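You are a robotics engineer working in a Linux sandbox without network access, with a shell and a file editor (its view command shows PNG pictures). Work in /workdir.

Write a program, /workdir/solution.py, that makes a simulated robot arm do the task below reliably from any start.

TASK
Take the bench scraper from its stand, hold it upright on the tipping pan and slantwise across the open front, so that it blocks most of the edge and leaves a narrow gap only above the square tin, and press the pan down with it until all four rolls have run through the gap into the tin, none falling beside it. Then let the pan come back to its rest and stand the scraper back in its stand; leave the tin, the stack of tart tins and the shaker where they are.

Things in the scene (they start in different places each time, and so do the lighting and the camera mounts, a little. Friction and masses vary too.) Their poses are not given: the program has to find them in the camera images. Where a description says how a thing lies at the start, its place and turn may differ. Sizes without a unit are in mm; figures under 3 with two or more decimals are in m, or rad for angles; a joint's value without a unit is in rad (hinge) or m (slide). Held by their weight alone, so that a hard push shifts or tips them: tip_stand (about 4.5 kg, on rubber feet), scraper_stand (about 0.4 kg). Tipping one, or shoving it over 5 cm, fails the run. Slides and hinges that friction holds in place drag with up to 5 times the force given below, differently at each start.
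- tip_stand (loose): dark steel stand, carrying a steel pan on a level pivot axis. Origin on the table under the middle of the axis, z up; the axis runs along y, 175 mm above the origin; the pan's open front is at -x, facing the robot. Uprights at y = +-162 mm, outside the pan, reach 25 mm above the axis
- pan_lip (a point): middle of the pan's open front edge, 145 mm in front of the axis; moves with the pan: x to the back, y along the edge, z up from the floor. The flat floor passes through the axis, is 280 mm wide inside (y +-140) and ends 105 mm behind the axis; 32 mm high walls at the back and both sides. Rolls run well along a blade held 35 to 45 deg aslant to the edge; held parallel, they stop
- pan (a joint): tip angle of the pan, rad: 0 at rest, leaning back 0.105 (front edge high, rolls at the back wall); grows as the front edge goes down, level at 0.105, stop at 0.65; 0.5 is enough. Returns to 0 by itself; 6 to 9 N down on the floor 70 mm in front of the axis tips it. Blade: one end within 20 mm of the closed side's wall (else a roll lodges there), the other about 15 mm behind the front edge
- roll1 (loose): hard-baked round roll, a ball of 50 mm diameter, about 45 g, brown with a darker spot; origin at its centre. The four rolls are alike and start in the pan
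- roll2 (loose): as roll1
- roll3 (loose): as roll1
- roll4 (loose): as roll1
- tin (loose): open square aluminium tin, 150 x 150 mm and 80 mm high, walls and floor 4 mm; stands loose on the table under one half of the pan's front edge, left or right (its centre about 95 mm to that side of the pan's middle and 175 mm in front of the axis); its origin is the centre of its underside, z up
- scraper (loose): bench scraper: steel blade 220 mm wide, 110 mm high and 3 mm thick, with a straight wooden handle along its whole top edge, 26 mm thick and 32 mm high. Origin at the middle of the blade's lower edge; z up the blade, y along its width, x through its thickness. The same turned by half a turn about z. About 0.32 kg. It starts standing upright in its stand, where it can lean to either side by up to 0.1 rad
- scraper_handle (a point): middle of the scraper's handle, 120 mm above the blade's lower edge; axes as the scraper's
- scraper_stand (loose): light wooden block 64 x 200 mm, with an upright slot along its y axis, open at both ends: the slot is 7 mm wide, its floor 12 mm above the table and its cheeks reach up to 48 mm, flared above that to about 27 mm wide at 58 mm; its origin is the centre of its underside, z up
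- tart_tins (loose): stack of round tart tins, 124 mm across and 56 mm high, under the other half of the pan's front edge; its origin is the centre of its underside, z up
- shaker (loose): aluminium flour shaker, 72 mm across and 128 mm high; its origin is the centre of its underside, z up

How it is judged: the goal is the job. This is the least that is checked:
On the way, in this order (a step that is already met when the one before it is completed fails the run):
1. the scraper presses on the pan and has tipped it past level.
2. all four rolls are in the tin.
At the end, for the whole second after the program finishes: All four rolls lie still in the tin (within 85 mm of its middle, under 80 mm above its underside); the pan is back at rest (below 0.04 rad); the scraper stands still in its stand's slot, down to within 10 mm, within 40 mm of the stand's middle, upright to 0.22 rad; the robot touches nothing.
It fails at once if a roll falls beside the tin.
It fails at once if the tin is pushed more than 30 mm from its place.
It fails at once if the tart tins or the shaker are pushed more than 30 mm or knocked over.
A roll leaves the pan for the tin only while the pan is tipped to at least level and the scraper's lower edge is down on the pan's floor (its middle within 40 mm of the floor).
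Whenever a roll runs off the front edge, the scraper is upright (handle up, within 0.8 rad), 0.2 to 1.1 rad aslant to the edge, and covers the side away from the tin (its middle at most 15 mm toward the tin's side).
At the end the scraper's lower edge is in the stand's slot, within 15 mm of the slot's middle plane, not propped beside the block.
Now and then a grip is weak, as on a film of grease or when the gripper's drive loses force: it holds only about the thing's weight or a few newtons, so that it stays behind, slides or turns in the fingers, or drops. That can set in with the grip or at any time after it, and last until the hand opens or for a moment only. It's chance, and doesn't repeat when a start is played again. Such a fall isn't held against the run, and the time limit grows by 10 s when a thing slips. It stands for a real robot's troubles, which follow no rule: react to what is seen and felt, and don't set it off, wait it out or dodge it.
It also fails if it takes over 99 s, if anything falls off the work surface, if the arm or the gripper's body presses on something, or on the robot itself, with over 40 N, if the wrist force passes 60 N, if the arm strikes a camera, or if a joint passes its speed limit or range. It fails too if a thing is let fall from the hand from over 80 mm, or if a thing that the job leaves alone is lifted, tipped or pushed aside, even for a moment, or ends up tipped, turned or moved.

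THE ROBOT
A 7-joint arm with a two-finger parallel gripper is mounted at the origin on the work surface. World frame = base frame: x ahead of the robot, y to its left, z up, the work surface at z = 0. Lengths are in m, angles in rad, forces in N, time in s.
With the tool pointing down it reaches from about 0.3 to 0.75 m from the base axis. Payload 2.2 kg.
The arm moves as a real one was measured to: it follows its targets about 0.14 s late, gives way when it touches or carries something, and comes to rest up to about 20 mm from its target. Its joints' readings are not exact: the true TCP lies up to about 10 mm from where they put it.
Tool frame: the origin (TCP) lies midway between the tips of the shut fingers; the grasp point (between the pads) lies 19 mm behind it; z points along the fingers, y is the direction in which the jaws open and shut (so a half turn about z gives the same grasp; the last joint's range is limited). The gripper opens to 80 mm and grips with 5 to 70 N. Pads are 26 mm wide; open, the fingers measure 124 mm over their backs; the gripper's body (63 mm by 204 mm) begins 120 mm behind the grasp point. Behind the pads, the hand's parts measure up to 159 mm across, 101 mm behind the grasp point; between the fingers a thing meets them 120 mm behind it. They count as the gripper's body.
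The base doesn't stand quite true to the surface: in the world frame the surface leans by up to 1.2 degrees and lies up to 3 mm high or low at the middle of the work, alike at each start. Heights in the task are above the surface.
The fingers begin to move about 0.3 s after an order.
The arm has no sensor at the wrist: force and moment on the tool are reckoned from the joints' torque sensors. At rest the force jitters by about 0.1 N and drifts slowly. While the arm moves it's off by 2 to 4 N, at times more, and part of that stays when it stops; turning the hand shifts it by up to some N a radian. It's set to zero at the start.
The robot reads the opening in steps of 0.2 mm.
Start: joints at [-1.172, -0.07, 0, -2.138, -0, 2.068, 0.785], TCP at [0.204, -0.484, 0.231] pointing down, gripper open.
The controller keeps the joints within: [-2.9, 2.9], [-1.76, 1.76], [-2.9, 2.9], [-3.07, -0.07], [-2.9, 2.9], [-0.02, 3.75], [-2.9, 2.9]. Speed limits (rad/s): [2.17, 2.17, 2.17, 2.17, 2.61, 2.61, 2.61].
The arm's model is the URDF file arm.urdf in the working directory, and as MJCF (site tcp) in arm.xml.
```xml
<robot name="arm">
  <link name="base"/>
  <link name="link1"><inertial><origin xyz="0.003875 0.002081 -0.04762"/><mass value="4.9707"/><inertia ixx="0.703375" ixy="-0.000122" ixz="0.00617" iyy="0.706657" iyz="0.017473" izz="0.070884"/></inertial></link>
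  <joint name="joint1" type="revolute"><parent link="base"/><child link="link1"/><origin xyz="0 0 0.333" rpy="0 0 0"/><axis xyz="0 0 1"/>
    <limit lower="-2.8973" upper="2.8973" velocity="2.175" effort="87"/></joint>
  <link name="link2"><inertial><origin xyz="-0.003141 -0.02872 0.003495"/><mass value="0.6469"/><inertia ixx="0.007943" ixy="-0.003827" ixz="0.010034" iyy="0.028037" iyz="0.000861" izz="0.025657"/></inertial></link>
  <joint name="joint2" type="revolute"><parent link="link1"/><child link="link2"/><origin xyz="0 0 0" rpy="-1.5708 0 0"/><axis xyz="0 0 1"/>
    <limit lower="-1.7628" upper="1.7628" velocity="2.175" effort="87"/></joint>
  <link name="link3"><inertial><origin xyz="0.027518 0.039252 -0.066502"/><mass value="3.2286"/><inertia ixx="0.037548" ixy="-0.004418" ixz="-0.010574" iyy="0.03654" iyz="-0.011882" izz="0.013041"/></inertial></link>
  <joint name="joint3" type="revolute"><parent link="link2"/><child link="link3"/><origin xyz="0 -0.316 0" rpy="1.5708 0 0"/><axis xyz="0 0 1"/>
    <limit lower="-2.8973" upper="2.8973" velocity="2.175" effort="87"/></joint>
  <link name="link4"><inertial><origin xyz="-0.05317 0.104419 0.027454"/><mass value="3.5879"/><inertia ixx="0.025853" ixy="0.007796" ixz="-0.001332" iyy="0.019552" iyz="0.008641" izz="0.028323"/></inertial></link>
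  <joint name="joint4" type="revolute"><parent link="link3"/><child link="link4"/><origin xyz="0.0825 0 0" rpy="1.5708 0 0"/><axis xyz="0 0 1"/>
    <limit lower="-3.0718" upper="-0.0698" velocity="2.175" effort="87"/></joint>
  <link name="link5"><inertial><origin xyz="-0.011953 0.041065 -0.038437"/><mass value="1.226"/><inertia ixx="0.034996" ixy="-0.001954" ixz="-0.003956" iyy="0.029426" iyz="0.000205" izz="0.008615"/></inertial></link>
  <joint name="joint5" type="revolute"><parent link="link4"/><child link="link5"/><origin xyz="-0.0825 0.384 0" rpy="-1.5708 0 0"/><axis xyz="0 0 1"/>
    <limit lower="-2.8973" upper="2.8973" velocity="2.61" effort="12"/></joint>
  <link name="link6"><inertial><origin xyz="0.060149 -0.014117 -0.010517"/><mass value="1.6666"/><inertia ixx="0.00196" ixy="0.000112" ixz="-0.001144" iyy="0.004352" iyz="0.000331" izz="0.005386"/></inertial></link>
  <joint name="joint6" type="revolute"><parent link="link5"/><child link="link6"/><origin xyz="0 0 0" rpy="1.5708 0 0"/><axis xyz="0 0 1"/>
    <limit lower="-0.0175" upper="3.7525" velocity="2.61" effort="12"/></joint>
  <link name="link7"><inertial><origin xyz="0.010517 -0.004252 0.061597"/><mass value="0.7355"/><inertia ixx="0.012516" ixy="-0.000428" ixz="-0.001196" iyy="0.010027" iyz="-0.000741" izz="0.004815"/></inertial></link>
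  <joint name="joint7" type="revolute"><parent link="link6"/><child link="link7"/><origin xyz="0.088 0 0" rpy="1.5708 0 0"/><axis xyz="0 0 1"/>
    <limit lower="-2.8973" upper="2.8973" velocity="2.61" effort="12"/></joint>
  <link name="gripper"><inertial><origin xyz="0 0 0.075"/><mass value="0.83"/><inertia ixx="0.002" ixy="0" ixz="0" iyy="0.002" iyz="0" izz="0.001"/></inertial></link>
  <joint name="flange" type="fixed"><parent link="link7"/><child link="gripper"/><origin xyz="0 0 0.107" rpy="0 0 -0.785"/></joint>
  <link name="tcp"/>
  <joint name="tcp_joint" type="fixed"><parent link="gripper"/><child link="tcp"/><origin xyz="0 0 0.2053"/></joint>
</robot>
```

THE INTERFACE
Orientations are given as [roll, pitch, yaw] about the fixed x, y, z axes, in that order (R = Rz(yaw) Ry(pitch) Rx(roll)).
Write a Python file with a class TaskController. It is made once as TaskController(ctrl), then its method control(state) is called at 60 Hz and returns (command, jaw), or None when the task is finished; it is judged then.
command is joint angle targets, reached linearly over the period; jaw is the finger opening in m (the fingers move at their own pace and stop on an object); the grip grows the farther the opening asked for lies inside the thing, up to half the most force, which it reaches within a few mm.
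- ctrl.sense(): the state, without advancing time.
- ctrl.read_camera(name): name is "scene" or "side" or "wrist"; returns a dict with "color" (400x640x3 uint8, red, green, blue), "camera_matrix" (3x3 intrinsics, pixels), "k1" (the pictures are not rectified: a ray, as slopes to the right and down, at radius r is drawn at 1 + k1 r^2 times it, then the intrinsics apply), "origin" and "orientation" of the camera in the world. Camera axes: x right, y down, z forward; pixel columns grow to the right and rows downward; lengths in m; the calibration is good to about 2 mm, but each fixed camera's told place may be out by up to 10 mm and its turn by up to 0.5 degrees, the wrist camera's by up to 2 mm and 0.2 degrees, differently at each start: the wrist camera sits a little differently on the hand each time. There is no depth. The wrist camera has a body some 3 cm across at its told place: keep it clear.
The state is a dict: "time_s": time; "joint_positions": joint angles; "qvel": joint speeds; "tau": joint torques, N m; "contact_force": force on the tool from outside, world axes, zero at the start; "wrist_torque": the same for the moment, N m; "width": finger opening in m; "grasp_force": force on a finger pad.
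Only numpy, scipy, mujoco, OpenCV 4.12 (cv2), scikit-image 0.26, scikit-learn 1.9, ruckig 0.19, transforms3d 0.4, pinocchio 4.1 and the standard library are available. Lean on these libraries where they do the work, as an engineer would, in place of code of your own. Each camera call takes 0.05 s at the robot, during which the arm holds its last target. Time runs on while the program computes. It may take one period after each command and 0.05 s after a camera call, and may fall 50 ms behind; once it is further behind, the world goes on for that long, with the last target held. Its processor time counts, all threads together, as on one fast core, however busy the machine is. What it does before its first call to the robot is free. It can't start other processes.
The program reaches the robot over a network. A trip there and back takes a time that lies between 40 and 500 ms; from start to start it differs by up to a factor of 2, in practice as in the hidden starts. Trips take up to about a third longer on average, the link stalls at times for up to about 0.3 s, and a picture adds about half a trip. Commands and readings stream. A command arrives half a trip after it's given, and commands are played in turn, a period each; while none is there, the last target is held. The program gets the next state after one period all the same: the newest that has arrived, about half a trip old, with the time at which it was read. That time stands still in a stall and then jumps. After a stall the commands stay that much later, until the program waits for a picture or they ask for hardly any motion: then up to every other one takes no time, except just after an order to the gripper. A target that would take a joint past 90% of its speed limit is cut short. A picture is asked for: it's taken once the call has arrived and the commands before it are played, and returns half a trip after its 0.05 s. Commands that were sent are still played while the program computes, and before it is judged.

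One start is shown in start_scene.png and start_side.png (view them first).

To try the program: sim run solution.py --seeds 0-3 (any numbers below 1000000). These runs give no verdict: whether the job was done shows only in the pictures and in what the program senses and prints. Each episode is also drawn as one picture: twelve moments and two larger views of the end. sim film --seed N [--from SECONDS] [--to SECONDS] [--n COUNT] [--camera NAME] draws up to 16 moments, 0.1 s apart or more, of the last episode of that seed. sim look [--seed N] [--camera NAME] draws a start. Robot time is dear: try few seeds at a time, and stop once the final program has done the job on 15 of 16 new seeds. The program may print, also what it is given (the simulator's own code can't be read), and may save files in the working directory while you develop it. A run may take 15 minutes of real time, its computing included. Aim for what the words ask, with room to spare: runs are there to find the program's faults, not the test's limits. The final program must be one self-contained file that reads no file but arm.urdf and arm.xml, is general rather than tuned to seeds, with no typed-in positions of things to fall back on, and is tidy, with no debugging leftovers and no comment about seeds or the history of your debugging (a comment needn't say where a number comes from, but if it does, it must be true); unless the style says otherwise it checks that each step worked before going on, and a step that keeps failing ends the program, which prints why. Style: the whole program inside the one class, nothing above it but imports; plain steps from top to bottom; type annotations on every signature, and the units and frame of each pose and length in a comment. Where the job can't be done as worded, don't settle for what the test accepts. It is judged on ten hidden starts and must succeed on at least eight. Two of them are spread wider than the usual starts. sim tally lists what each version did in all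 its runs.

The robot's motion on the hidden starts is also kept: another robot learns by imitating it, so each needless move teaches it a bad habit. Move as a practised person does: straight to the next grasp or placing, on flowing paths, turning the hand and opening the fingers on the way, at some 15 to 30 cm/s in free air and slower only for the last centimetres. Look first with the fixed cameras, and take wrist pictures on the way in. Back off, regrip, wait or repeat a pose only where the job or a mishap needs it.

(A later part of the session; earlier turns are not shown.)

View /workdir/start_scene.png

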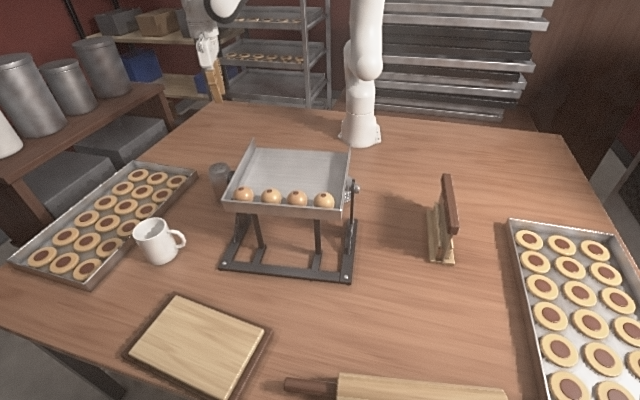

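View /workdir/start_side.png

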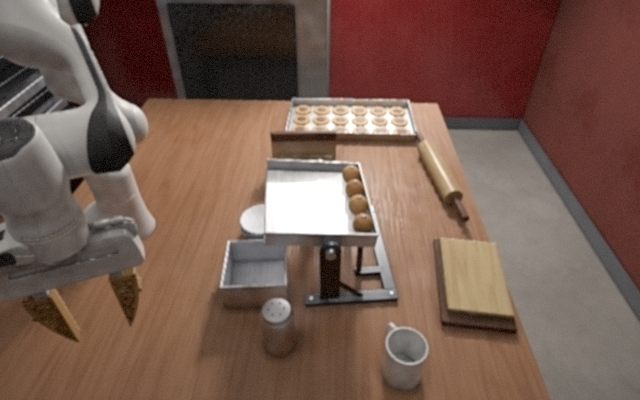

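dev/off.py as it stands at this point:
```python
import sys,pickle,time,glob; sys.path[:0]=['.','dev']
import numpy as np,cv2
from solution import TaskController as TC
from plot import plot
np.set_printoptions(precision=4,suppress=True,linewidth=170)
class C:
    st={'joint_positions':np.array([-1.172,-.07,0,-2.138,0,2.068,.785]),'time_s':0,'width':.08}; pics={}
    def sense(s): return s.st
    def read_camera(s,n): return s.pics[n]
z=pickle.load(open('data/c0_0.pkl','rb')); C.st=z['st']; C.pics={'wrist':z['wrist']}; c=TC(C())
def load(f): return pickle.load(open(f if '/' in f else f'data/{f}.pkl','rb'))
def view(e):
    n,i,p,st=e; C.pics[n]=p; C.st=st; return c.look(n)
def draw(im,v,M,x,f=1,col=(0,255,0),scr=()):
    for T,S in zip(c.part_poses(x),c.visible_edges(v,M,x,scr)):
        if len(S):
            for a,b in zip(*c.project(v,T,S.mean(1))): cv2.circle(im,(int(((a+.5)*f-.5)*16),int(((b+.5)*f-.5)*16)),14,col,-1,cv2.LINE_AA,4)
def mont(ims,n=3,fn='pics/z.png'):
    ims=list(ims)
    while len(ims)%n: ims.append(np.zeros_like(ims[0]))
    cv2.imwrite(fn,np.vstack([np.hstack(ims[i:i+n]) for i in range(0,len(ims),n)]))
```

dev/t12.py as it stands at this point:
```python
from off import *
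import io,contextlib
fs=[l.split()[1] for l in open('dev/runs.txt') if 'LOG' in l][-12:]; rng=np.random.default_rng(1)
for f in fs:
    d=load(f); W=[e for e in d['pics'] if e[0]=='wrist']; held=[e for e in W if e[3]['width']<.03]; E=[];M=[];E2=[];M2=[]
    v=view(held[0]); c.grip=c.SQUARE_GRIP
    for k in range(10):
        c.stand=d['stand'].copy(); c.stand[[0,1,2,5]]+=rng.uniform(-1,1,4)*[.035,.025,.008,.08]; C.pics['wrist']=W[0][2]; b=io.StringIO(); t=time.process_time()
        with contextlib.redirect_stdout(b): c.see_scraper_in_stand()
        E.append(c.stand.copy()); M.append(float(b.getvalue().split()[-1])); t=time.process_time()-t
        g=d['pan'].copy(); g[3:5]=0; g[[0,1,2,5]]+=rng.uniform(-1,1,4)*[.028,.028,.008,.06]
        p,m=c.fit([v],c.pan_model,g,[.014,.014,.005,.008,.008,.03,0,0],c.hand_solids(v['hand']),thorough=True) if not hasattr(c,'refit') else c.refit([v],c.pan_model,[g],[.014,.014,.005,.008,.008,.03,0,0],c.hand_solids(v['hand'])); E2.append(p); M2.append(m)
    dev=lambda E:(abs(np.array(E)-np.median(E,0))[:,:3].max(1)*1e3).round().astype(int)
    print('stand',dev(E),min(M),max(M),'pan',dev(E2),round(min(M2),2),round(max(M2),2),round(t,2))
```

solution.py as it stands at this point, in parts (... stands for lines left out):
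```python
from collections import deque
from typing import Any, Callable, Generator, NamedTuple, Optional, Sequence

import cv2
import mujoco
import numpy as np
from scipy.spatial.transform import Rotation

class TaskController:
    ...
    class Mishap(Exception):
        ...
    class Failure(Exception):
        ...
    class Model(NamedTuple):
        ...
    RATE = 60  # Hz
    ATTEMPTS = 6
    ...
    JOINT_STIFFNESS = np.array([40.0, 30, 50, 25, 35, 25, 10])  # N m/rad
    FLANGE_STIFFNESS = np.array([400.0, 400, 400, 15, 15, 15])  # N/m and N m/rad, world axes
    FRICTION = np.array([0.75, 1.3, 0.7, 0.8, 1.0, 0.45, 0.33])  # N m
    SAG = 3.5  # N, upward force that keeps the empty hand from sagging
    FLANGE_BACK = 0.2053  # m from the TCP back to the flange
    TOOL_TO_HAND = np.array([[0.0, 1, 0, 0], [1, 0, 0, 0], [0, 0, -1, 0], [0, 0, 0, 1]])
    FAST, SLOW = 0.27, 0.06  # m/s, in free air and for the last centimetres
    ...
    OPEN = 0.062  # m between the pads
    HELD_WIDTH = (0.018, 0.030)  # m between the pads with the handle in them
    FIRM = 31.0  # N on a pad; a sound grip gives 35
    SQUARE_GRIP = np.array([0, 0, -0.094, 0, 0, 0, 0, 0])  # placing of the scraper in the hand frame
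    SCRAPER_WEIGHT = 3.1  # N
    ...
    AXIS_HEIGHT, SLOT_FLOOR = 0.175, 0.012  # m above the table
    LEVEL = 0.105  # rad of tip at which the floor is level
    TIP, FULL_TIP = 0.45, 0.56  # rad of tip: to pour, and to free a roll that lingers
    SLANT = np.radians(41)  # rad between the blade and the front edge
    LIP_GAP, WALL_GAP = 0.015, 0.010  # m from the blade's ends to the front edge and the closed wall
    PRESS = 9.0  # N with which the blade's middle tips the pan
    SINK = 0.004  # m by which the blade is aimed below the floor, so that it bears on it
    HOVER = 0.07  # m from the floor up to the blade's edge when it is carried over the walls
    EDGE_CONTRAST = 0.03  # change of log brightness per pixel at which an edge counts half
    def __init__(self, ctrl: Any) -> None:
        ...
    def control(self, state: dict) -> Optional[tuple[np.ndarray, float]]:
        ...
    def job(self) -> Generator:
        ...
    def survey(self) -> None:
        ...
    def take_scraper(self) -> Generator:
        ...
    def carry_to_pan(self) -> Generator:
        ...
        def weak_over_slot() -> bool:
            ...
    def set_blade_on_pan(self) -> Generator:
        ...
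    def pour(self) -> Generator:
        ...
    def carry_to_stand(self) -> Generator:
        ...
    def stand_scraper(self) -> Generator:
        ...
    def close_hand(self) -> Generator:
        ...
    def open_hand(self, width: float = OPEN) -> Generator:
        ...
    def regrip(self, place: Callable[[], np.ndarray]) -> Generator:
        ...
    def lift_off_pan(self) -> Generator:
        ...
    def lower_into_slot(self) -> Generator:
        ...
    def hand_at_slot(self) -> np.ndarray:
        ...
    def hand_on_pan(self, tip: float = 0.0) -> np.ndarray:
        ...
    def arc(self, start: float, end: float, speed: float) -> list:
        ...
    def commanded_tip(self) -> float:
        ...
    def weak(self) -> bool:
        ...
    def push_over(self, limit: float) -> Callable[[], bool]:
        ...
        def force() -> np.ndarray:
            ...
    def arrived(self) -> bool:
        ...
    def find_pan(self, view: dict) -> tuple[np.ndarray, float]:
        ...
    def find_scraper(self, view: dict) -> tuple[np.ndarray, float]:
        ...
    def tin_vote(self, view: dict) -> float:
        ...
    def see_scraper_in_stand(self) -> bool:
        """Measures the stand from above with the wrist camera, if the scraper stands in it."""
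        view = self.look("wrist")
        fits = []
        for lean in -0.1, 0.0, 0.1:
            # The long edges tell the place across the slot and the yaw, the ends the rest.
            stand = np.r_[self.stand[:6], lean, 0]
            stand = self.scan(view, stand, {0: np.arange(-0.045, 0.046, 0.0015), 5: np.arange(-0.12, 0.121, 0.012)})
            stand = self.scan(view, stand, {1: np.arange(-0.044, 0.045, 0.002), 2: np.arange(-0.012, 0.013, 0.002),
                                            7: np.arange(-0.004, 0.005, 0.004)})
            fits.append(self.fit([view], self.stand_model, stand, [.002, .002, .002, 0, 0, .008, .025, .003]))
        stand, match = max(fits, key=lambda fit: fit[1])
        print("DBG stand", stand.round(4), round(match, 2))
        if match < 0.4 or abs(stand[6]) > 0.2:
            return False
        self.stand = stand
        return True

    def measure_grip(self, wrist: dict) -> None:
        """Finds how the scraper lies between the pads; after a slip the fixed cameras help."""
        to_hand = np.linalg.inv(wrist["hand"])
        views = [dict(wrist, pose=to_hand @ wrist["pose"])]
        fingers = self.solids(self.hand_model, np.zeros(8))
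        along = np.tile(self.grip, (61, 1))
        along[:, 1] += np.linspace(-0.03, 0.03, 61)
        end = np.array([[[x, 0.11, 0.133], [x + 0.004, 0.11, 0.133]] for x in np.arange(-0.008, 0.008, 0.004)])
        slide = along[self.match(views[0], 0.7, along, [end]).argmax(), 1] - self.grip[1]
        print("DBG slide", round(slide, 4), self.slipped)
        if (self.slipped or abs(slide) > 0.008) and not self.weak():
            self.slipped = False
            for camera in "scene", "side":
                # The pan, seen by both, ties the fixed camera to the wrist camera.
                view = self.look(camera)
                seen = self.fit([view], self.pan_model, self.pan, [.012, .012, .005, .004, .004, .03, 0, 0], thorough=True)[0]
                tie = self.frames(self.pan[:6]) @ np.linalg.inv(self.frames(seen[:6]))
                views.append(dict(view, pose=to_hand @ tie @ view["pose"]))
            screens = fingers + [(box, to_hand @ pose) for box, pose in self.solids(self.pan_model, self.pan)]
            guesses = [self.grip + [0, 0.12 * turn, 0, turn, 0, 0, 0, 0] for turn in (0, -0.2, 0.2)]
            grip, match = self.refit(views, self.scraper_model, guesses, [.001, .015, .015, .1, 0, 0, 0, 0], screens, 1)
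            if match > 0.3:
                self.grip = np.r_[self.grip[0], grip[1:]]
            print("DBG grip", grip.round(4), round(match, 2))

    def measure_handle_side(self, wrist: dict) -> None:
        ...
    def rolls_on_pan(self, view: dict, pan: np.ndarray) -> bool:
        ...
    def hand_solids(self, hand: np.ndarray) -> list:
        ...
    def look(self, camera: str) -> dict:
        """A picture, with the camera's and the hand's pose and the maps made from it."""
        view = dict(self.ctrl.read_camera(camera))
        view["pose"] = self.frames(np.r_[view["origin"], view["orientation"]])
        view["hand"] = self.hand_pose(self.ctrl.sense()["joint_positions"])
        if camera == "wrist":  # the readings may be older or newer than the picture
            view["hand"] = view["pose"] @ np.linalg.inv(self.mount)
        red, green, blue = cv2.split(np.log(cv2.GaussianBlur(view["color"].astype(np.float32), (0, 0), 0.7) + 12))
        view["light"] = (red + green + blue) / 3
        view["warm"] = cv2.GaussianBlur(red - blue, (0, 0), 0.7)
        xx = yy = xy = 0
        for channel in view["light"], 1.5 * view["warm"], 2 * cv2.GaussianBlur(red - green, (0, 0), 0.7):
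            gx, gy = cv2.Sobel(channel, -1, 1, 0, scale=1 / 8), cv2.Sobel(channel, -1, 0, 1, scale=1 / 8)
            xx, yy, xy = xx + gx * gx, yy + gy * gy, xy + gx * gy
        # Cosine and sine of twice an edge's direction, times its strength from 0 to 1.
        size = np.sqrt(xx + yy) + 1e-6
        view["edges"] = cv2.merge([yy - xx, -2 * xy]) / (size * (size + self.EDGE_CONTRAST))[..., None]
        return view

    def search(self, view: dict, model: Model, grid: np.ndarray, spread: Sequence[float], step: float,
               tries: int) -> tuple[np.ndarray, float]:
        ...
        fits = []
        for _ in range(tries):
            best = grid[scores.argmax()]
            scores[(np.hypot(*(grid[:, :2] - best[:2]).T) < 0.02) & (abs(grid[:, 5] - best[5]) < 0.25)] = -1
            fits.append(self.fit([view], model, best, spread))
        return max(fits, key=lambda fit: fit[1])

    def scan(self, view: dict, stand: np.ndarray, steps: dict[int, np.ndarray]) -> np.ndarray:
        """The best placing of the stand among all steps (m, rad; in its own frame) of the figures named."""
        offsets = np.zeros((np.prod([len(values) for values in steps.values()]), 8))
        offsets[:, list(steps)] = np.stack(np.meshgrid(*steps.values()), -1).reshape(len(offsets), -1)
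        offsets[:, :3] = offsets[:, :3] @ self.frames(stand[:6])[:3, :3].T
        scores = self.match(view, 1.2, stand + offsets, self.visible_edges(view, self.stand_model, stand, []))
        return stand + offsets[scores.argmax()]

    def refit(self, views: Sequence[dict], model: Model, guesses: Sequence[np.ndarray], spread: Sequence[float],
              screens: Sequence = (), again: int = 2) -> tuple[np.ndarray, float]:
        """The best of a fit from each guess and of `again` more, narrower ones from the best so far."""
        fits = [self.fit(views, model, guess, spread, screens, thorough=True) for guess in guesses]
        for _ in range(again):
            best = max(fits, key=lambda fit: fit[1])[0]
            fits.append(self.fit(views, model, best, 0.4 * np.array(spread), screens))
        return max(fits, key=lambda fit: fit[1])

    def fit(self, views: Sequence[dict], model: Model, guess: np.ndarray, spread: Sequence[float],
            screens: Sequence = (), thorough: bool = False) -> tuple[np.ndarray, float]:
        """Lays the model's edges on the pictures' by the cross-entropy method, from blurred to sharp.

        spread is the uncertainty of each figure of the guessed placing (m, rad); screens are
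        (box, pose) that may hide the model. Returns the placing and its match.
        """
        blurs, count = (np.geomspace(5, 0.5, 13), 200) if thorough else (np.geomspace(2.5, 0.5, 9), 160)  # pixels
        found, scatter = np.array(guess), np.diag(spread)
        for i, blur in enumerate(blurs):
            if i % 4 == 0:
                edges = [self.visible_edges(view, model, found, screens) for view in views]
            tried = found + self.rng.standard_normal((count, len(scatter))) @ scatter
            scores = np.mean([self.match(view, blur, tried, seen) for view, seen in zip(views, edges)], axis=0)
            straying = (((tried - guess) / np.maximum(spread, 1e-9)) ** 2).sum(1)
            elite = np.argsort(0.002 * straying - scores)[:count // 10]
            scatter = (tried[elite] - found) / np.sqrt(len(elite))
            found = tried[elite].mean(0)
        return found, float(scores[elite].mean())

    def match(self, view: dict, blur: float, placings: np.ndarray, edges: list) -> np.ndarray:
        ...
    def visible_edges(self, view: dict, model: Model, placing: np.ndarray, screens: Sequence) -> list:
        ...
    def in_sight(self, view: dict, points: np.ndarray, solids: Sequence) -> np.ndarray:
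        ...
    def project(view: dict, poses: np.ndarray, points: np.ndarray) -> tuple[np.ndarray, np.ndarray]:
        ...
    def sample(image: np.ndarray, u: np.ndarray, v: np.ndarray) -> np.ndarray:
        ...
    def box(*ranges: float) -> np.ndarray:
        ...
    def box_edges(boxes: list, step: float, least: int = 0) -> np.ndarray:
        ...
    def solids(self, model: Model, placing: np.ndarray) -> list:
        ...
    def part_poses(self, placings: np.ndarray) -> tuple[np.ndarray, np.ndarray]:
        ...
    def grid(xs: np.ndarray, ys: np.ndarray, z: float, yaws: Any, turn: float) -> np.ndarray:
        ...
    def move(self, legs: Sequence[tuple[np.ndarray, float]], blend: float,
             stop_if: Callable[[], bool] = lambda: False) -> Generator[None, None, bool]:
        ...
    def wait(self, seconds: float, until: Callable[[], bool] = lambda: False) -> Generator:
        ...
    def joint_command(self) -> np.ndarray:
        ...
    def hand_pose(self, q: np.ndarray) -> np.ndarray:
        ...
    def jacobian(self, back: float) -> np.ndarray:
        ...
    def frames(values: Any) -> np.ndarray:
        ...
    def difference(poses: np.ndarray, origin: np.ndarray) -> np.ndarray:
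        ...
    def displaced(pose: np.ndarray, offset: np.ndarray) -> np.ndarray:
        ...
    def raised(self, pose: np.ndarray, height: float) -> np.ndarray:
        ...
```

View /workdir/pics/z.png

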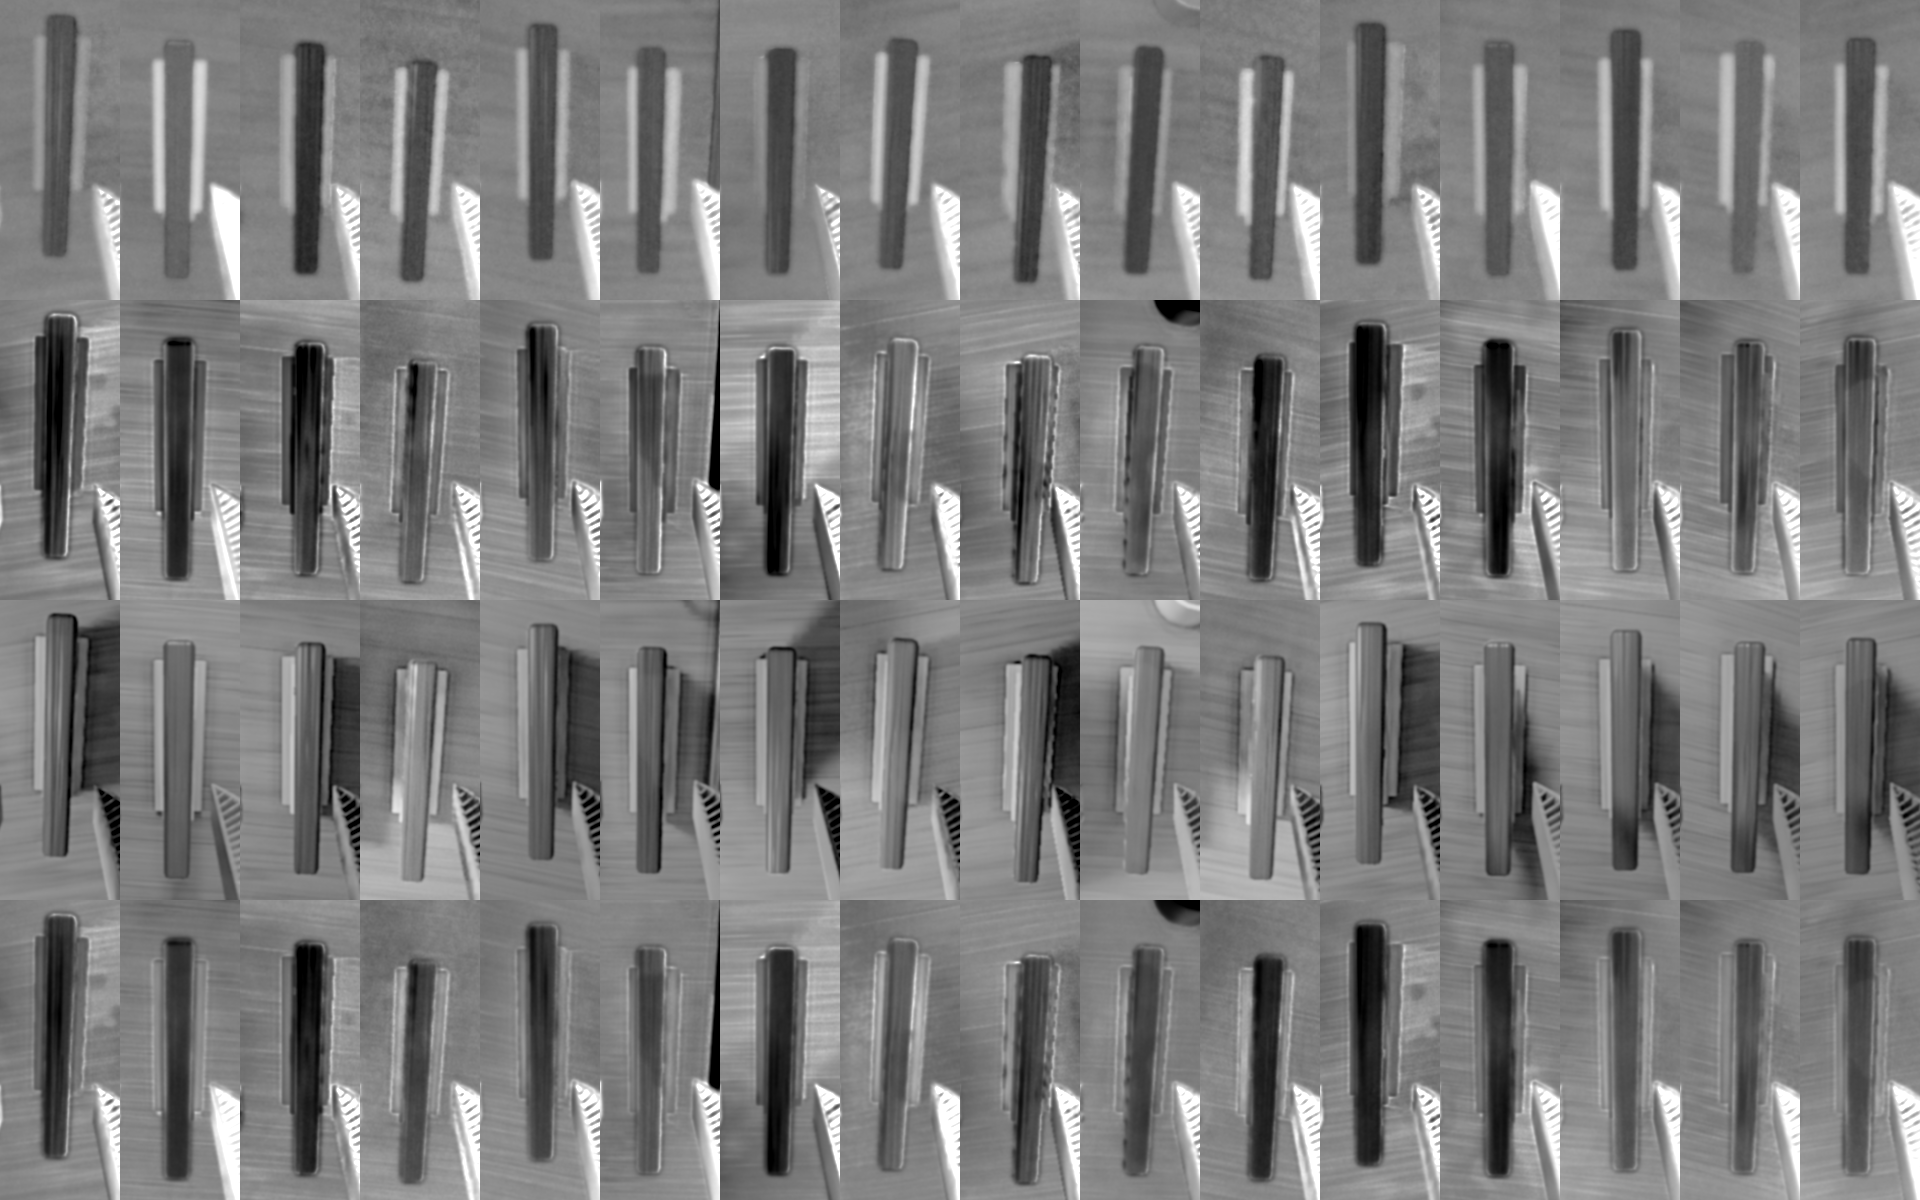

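```bash
cd /workdir; python - <<'E'
s=open('solution.py').read()
def R(a,b):
    global s
    assert s.count(a)==1,(s.count(a),a)
    s=s.replace(a,b)
def B(a,b,new):
    global s
    i=s.index(a); j=s.index(b,i); s=s[:i]+new+s[j:]
B("        fits = []\n        for lean in",'        print("DBG stand"','''        contrast = partial(self.stand_contrast, view)
        # The long edges tell the place across the slot, the yaw and the lean; the ends tell the rest.
        stand = np.r_[self.stand[:6], 0, 0]
        for across, turn in (0.045, 0.12), (0.004, 0.02):  # m and rad to either side
            stand = self.scan(contrast, stand, {0: np.arange(-across, across, 0.002), 5: np.arange(-turn, turn, 0.015),
                                                6: np.arange(-0.12, 0.13, 0.02) - stand[6]})
            stand = self.scan(contrast, stand, {1: np.arange(-across, across, 0.002), 2: np.arange(-0.012, 0.013, 0.002),
                                                7: np.arange(-0.008, 0.009, 0.004)})
        stand, match = self.fit([view], self.stand_model, stand, [.002, .002, .002, 0, 0, .008, .015, .003], cue=contrast)
''')
B("    def scan(self","    def refit(self",'''    def scan(self, cue: Callable[[np.ndarray], np.ndarray], placing: np.ndarray,
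             steps: dict[int, np.ndarray]) -> np.ndarray:
        """The placing that the cue scores best among all steps (m, rad; model's frame) of the figures named."""
        offsets = np.zeros((np.prod([len(values) for values in steps.values()]), 8))
        offsets[:, list(steps)] = np.stack(np.meshgrid(*steps.values()), -1).reshape(len(offsets), -1)
        offsets[:, :3] = offsets[:, :3] @ self.frames(placing[:6])[:3, :3].T
        return placing + offsets[cue(placing + offsets).argmax()]

''')
R("    def measure_grip(",'''    def stand_contrast(self, view: dict, placings: np.ndarray) -> np.ndarray:
        """From -1 to 1, how well the block is yellower, and the handle less yellow, than what is around them."""
        score = np.zeros(len(placings))
        # For the block and the handle: half width, half length and height of the outline, and
        # where its ends can be seen (m, in the part's frame).
        outlines = [(0.032, 0.100, 0.0, [-0.03, -0.027, -0.024, 0.024, 0.027, 0.03]),
                    (0.0123, 0.110, 0.133, np.linspace(-0.007, 0.007, 6))]
        for sign, poses, (x, y, z, ends) in zip((1, -1), self.part_poses(placings), outlines):
            inside, outside = (self.sample(view["yellow"], *self.project(view, poses, np.array(
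                [[side * (x + step), along, z] for side in (1, -1) for along in np.linspace(-0.09, 0.09, 10)]
                + [[across, side * (y + step), z] for side in (1, -1) for across in ends]))) for step in (-0.0018, 0.0018))
            score += np.tanh(sign * (inside - outside) / 0.04).mean(1) / 2
        return score

    def measure_grip(''')
R("""        xx = yy = xy = 0
""","""        view["yellow"] = cv2.GaussianBlur(2 * green - red - blue, (0, 0), 0.7)
        xx = yy = xy = 0
""")
R("""            screens: Sequence = (), thorough: bool = False) -> tuple[np.ndarray, float]:""","""            screens: Sequence = (), thorough: bool = False,
            cue: Optional[Callable[[np.ndarray], np.ndarray]] = None) -> tuple[np.ndarray, float]:""")
R("""        (box, pose) that may hide the model. Returns the placing and its match.""","""        (box, pose) that may hide the model; a cue scores placings, and counts twice as much as
        the edges. Returns the placing and its match.""")
R("""            straying =""","""            if cue:
                scores = (scores + 2 * cue(tried)) / 3
            straying =""")
R("from typing","from functools import partial\nfrom typing")
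open('solution.py','w').write(s)
E
python dev/t12.py; cat > dev/t15.py <<'E'
from off import *
fs=[l.split()[1] for l in open('dev/runs.txt') if 'LOG' in l][-16:]
for f in fs:
    d=load(f); W=[e for e in d['pics'] if e[0]=='wrist' and e[1]>0 and e[3]['width']>.05]; print(f)
    for e in W: c.stand=d['stand'].copy(); view(e); c.see_scraper_in_stand()
E
python dev/t15.py | cut -c1-90
```

```text
stand [0 0 0 0 0 0 0 0 0 1] 0.71 0.72 pan [0 0 0 0 0 1 0 0 1 3] 0.66 0.75 0.09
stand [0 0 0 0 0 1 1 0 0 1] 0.72 0.72 pan [0 0 0 0 0 0 0 0 0 0] 0.7 0.72 0.11
stand [0 1 0 0 0 0 1 1 0 0] 0.54 0.55 pan [0 0 0 3 0 0 0 0 0 0] 0.64 0.69 0.11
stand [0 0 0 1 0 0 0 0 0 0] 0.75 0.75 pan [0 0 0 0 0 0 0 0 0 0] 0.66 0.67 0.11
stand [0 0 1 0 1 0 0 0 1 0] 0.65 0.66 pan [1 0 0 0 0 0 0 0 0 0] 0.68 0.7 0.1
stand [0 0 1 0 0 0 1 0 0 0] 0.62 0.63 pan [0 0 0 0 0 0 2 0 0 0] 0.7 0.71 0.1
stand [0 0 0 0 0 0 0 0 0 0] 0.74 0.74 pan [0 0 5 0 5 0 0 0 0 0] 0.7 0.72 0.1
stand [0 0 1 0 1 0 4 4 0 0] 0.64 0.64 pan [0 0 0 0 3 3 4 3 0 3] 0.7 0.74 0.1
stand [0 0 1 0 0 0 0 0 0 0] 0.64 0.66 pan [1 1 0 0 0 0 0 0 0 0] 0.74 0.74 0.09
stand [0 0 0 0 0 0 0 0 0 0] 0.74 0.74 pan [0 0 1 0 0 0 0 0 0 0] 0.65 0.69 0.1
stand [0 0 0 0 0 0 0 0 0 0] 0.66 0.66 pan [0 0 0 0 0 0 0 0 0 0] 0.67 0.69 0.1
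stand [0 0 0 0 0 0 0 0 0 0] 0.73 0.74 pan [0 0 0 0 0 0 0 0 0 0] 0.65 0.67 0.1
data/r_17783232.pkl
Traceback (most recent call last):
  File "/workdir/dev/t15.py", line 5, in <module>
    for e in W: c.stand=d['stand'].copy(); view(e); c.see_scraper_in_stand()
                        ~^^^^^^^^^
KeyError: 'stand'
```

```bash
cd /workdir; sed -i 's/\[-16:\]/[-12:]/' dev/t15.py; python dev/t15.py | cut -c1-90; cat >> dev/t15.py <<'E'
print('empty table / stand with scraper in the hand')
d=load(fs[0]); W=[e for e in d['pics'] if e[0]=='wrist']
for dx in [(0,.1),(.1,-.12),(0,-.09)]:
    c.stand=d['stand'].copy(); c.stand[:2]+=dx; view(W[0]); c.see_scraper_in_stand()
E
python dev/t15.py | tail -3
```

```text
data/r_18053947.pkl
DBG stand [ 0.4562  0.3262  0.0065  0.      0.     -1.3732  0.014   0.0013] 0.72
DBG stand [ 0.4547  0.3284  0.006   0.      0.     -1.3718  0.1264 -0.0001] 0.57
data/r_18061353.pkl
DBG stand [ 0.5145 -0.4458  0.0031  0.      0.     -1.5927  0.0161  0.0065] 0.72
DBG stand [ 0.5164 -0.4434  0.0024  0.      0.     -1.5967  0.1266  0.0019] 0.55
DBG stand [ 0.5152 -0.4462  0.0031  0.      0.     -1.5935  0.0138  0.0004] 0.74
data/r_18056758.pkl
DBG stand [ 0.6229  0.276   0.0078  0.      0.     -1.6343 -0.0139 -0.0075] 0.54
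DBG stand [ 0.6239  0.281   0.0074  0.      0.     -1.6311  0.0168 -0.005 ] 0.57
data/r_18052420.pkl
DBG stand [ 0.4485 -0.4006  0.0051  0.      0.     -1.8364  0.0104 -0.0036] 0.75
DBG stand [ 0.4487 -0.3973  0.0045  0.      0.     -1.8379  0.1287 -0.0076] 0.61
data/r_18165260.pkl
DBG stand [ 0.5573  0.3008  0.0085  0.      0.     -1.7708 -0.0168 -0.0042] 0.66
DBG stand [ 0.5573  0.304   0.007   0.      0.     -1.7744  0.0177 -0.0037] 0.69
data/r_18165337.pkl
DBG stand [ 0.5795 -0.3141  0.0037  0.      0.     -1.6026  0.0093  0.0056] 0.62
DBG stand [ 0.5799 -0.3123  0.0036  0.      0.     -1.6015  0.0049  0.0027] 0.6
data/r_18169877.pkl
DBG stand [ 0.5907 -0.2979  0.0034  0.      0.     -1.4071  0.01    0.0019] 0.74
DBG stand [ 0.591  -0.2957  0.0025  0.      0.     -1.4104 -0.017   0.0116] 0.58
data/r_18173732.pkl
DBG stand [ 0.4282  0.3174  0.0099  0.      0.     -1.8029  0.0219 -0.004 ] 0.64
DBG stand [ 0.4256  0.3125  0.0086  0.      0.     -1.8089 -0.0077 -0.0051] 0.62
DBG stand [ 0.4274  0.3171  0.0097  0.      0.     -1.8058  0.0224 -0.0072] 0.64
data/r_18191351.pkl
DBG stand [ 0.5936  0.3691  0.0096  0.      0.     -1.4603  0.0129  0.0073] 0.64
DBG stand [ 0.5927  0.3705  0.0097  0.      0.     -1.4589  0.006   0.0075] 0.61
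data/r_18192720.pkl
DBG stand [ 0.4841  0.3823  0.0083  0.      0.     -1.485   0.008   0.0074] 0.74
DBG stand [ 0.484   0.3834  0.0087  0.      0.     -1.4827  0.0145  0.0065] 0.72
data/r_18196126.pkl
DBG stand [ 0.4     0.2818  0.0103  0.      0.     -1.3562  0.0164 -0.0041] 0.66
DBG stand [ 0.3997  0.2828  0.0079  0.      0.     -1.358   0.1231 -0.005 ] 0.45
data/r_18219843.pkl
DBG stand [ 0.5332  0.2777  0.0087  0.      0.     -1.8098  0.004   0.0092] 0.73
DBG stand [ 0.5332  0.2788  0.0087  0.      0.     -1.8104  0.0065  0.0093] 0.71
DBG stand [ 0.5348  0.2787  0.0094  0.      0.     -1.7914 -0.0794  0.0024] 0.57
DBG stand [ 0.4456  0.4722  0.0057  0.      0.     -1.4796 -0.089   0.0029] 0.16
DBG stand [ 0.5425  0.1728  0.0042  0.      0.     -1.3416  0.1268 -0.0003] 0.09
DBG stand [ 0.4463  0.2721  0.0031  0.      0.     -1.3576 -0.115  -0.0015] 0.29
```

```bash
cd /workdir; cat > dev/t16.py <<'E'
from off import *
ims=[];pan=[]
for f in ['r_18056758','r_18165260','r_18173732','r_18052420']:
    d=load(f); W=[e for e in d['pics'] if e[0]=='wrist']; c.stand=d['stand'].copy(); v=view(W[0]); c.see_scraper_in_stand(); x=c.stand
    xs=np.linspace(-.05,.05,201); P=np.array([[a,y,0] for y in np.linspace(-.06,.08,15) for a in xs])
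    uv=c.project(v,c.frames(x[:6])[None],P); Y=c.sample(v['yellow'],*uv).reshape(15,-1).mean(0); Lg=c.sample(v['light'],*uv).reshape(15,-1).mean(0)
    pan.append((f,[(xs*100,Y-Y[0]),(xs*100,(Lg-Lg[0])*.2),(np.array([-3.2,-3.2,3.2,3.2]),np.array([.05,-.05,-.05,.05]))]))
plot(pan,'pics/z.png',H=250)
E
python dev/t16.py
```

View /workdir/pics/z.png

```text
DBG stand [ 0.6237  0.2763  0.0077  0.      0.     -1.6328 -0.0115 -0.0082] 0.55
DBG stand [ 0.5575  0.3011  0.0087  0.      0.     -1.7708 -0.015  -0.0043] 0.66
DBG stand [ 0.428   0.3173  0.0093  0.      0.     -1.804   0.0207 -0.0038] 0.64
DBG stand [ 0.4485 -0.4007  0.0052  0.      0.     -1.8359  0.0097 -0.0036] 0.75
```

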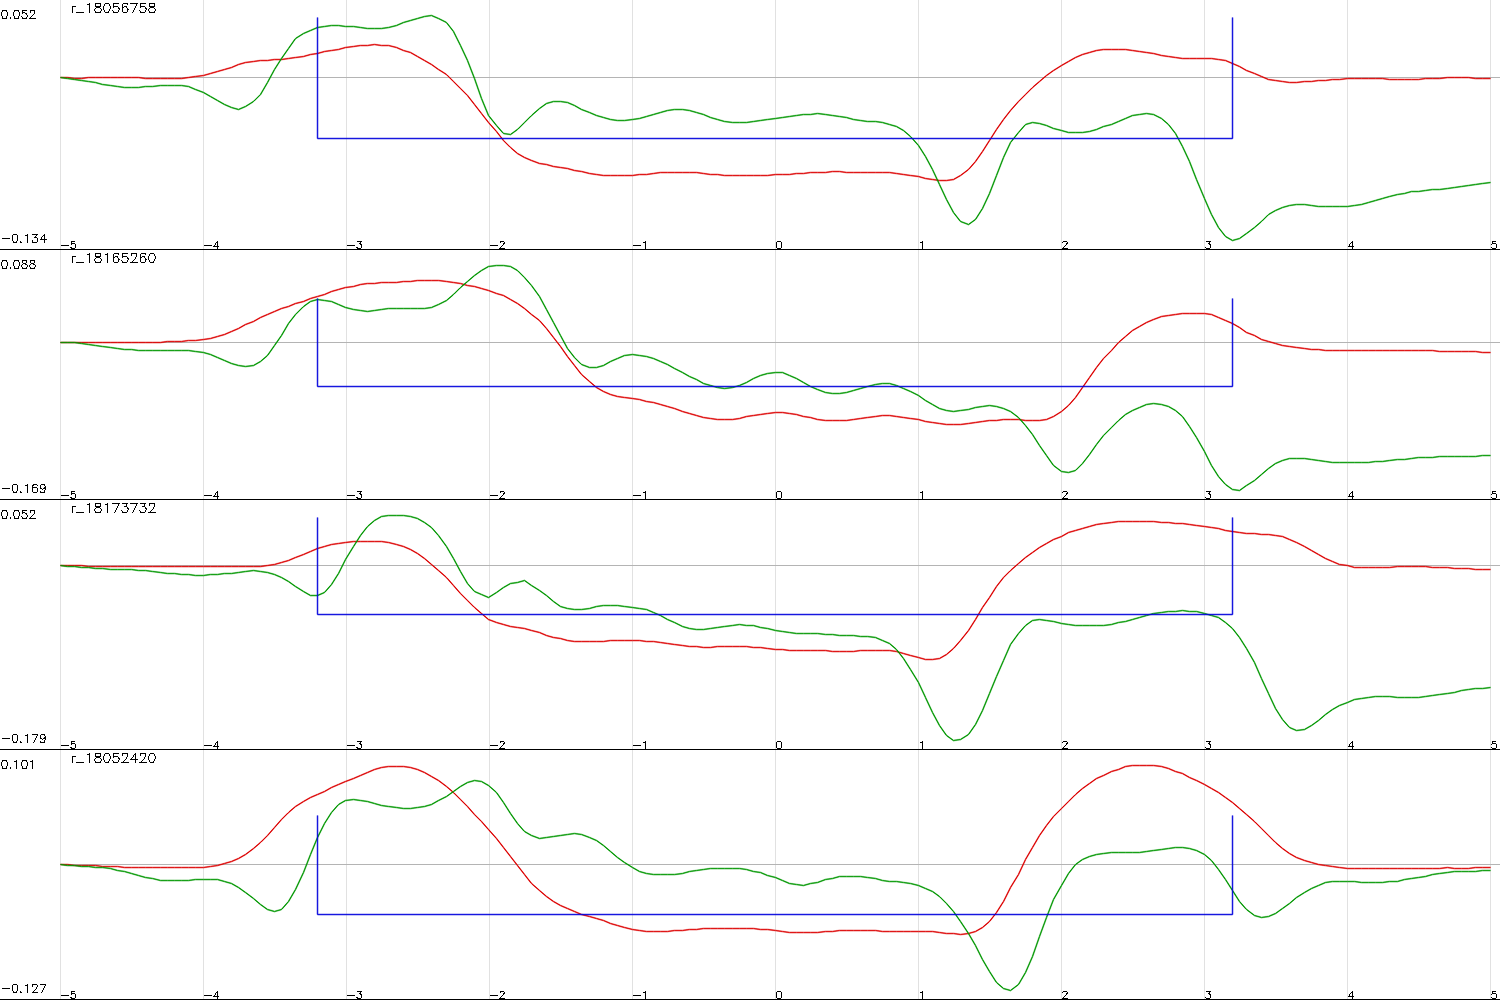

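```bash
cd /workdir; python - <<'E'
s=open('solution.py').read()
def B(a,b,new):
    global s
    i=s.index(a); j=s.index(b,i); s=s[:i]+new+s[j:]
B("    def stand_contrast(","    def measure_grip(",'''    def stand_contrast(self, view: dict, placings: np.ndarray) -> np.ndarray:
        """From -1 to 1, how well the block is lighter and yellower, and the handle redder, than its surround."""
        # For the block and the handle: a map that rises into it, then half width, half length and
        # height of its outline and where its ends can be seen (m, in the part's frame).
        outlines = [(10 * view["yellow"] + 3 * view["light"], 0.032, 0.100, 0.0, [-.03, -.027, -.024, .024, .027, .03]),
                    (-25 * view["yellow"], 0.0123, 0.110, 0.133, np.linspace(-0.007, 0.007, 6))]
        score = np.zeros(len(placings))
        for poses, (image, x, y, z, ends) in zip(self.part_poses(placings), outlines):
            for_side = []
            for step in -0.0018, 0.0018:  # m, inside and outside the outline
                points = [[side * (x + step), along, z] for side in (1, -1) for along in np.linspace(-0.09, 0.09, 10)]
                points += [[across, side * (y + step), z] for side in (1, -1) for across in ends]
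                for_side.append(self.sample(image, *self.project(view, poses, np.array(points))))
            score += np.tanh(for_side[0] - for_side[1]).mean(1) / 2
        return score

'''.replace("for_side","values"))
open('solution.py','w').write(s)
E
python dev/t15.py | cut -c1-90 | grep -v data; python dev/t12.py
```

```text
DBG stand [ 0.4546  0.3265  0.0055  0.      0.     -1.3735  0.0181  0.0027] 0.76
DBG stand [ 0.4554  0.3276  0.0052  0.      0.     -1.3729  0.1194 -0.0007] 0.64
DBG stand [ 0.5141 -0.4456  0.0026  0.      0.     -1.5934  0.0168  0.007 ] 0.79
DBG stand [ 0.5148 -0.4447  0.0016  0.      0.     -1.5961  0.1176  0.0033] 0.63
DBG stand [ 0.5147 -0.4459  0.0022  0.      0.     -1.5947  0.016   0.0009] 0.8
DBG stand [ 0.6201  0.2792  0.0083  0.      0.     -1.6352  0.0084 -0.0046] 0.76
DBG stand [ 0.6201  0.2795  0.0064  0.      0.     -1.6357  0.0036 -0.0022] 0.75
DBG stand [ 0.4484 -0.4     0.0048  0.      0.     -1.8378  0.0151 -0.0035] 0.81
DBG stand [ 0.4483 -0.3987  0.0039  0.      0.     -1.8387  0.1181 -0.0076] 0.68
DBG stand [ 0.5573  0.3035  0.008   0.      0.     -1.7768  0.003  -0.0037] 0.73
DBG stand [ 0.5571  0.3037  0.007   0.      0.     -1.7763  0.0148 -0.0036] 0.8
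DBG stand [ 0.5785 -0.3135  0.0039  0.      0.     -1.6047  0.0133  0.0066] 0.75
DBG stand [ 0.5785 -0.3133  0.0034  0.      0.     -1.6018 -0.0044  0.004 ] 0.72
DBG stand [ 0.5895 -0.2973  0.0032  0.      0.     -1.4083  0.0183  0.003 ] 0.77
DBG stand [ 0.5903 -0.2958  0.002   0.      0.     -1.4104 -0.0172  0.012 ] 0.65
DBG stand [ 0.4277  0.3158  0.0069  0.      0.     -1.8043  0.0077 -0.0042] 0.81
DBG stand [ 0.4286  0.3146  0.0079  0.      0.     -1.8059  0.0143 -0.0075] 0.83
DBG stand [ 0.4279  0.3156  0.0074  0.      0.     -1.8036  0.0115 -0.0088] 0.8
DBG stand [ 0.5934  0.369   0.009   0.      0.     -1.4545  0.0131  0.0074] 0.74
DBG stand [ 0.5934  0.3694  0.0088  0.      0.     -1.4539 -0.0024  0.0067] 0.68
DBG stand [ 0.4836  0.3824  0.0081  0.      0.     -1.4851  0.0095  0.008 ] 0.79
DBG stand [ 0.484   0.3826  0.0085  0.      0.     -1.483   0.0071  0.0065] 0.76
DBG stand [ 0.3997  0.2817  0.0097  0.      0.     -1.3562  0.0158 -0.0038] 0.73
DBG stand [ 0.3992  0.2819  0.0078  0.      0.     -1.3564  0.1171 -0.0044] 0.51
DBG stand [ 0.5333  0.2781  0.0086  0.      0.     -1.8088  0.0072  0.0092] 0.74
DBG stand [ 0.5331  0.2785  0.0083  0.      0.     -1.8096  0.0044  0.0091] 0.72
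DBG stand [ 0.5336  0.2791  0.0087  0.      0.     -1.7914 -0.0797  0.0034] 0.58
empty table / stand with scraper in the hand
DBG stand [ 0.4538  0.4686  0.0049  0.      0.     -1.4798 -0.1248 -0.0053] 0.16
DBG stand [ 0.553   0.1614  0.0027  0.      0.     -1.3742  0.004  -0.008 ] 0.11
DBG stand [ 0.4589  0.2752 -0.0119  0.      0.     -1.3707 -0.1002 -0.0132] 0.29
stand [0 0 0 0 0 0 0 0 0 0] 0.76 0.77 pan [0 0 0 0 0 1 0 0 1 3] 0.66 0.75 0.1
stand [0 0 0 0 0 0 0 0 0 0] 0.78 0.79 pan [0 0 0 0 0 0 0 0 0 0] 0.7 0.72 0.12
stand [0 0 0 0 0 0 0 0 1 0] 0.75 0.76 pan [0 0 0 3 0 0 0 0 0 0] 0.64 0.69 0.11
stand [0 0 0 0 0 0 0 0 0 0] 0.81 0.82 pan [0 0 0 0 0 0 0 0 0 0] 0.66 0.67 0.1
stand [0 0 0 0 0 0 0 0 0 0] 0.72 0.73 pan [1 0 0 0 0 0 0 0 0 0] 0.68 0.7 0.1
stand [0 0 0 0 0 0 0 0 0 0] 0.75 0.75 pan [0 0 0 0 0 0 2 0 0 0] 0.7 0.71 0.1
stand [0 0 0 0 0 0 0 0 0 0] 0.77 0.77 pan [0 0 5 0 5 0 0 0 0 0] 0.7 0.72 0.1
stand [0 0 0 0 0 0 0 0 0 0] 0.81 0.81 pan [0 0 0 0 3 3 4 3 0 3] 0.7 0.74 0.1
stand [0 1 0 0 0 1 0 0 0 0] 0.73 0.74 pan [1 1 0 0 0 0 0 0 0 0] 0.74 0.74 0.1
stand [0 0 0 0 0 0 0 0 0 0] 0.79 0.79 pan [0 0 1 0 0 0 0 0 0 0] 0.65 0.69 0.1
stand [0 0 0 0 0 0 0 0 0 0] 0.73 0.73 pan [0 0 0 0 0 0 0 0 0 0] 0.67 0.69 0.1
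stand [0 0 0 0 0 0 0 0 0 0] 0.74 0.74 pan [0 0 0 0 0 0 0 0 0 0] 0.65 0.67 0.1
```

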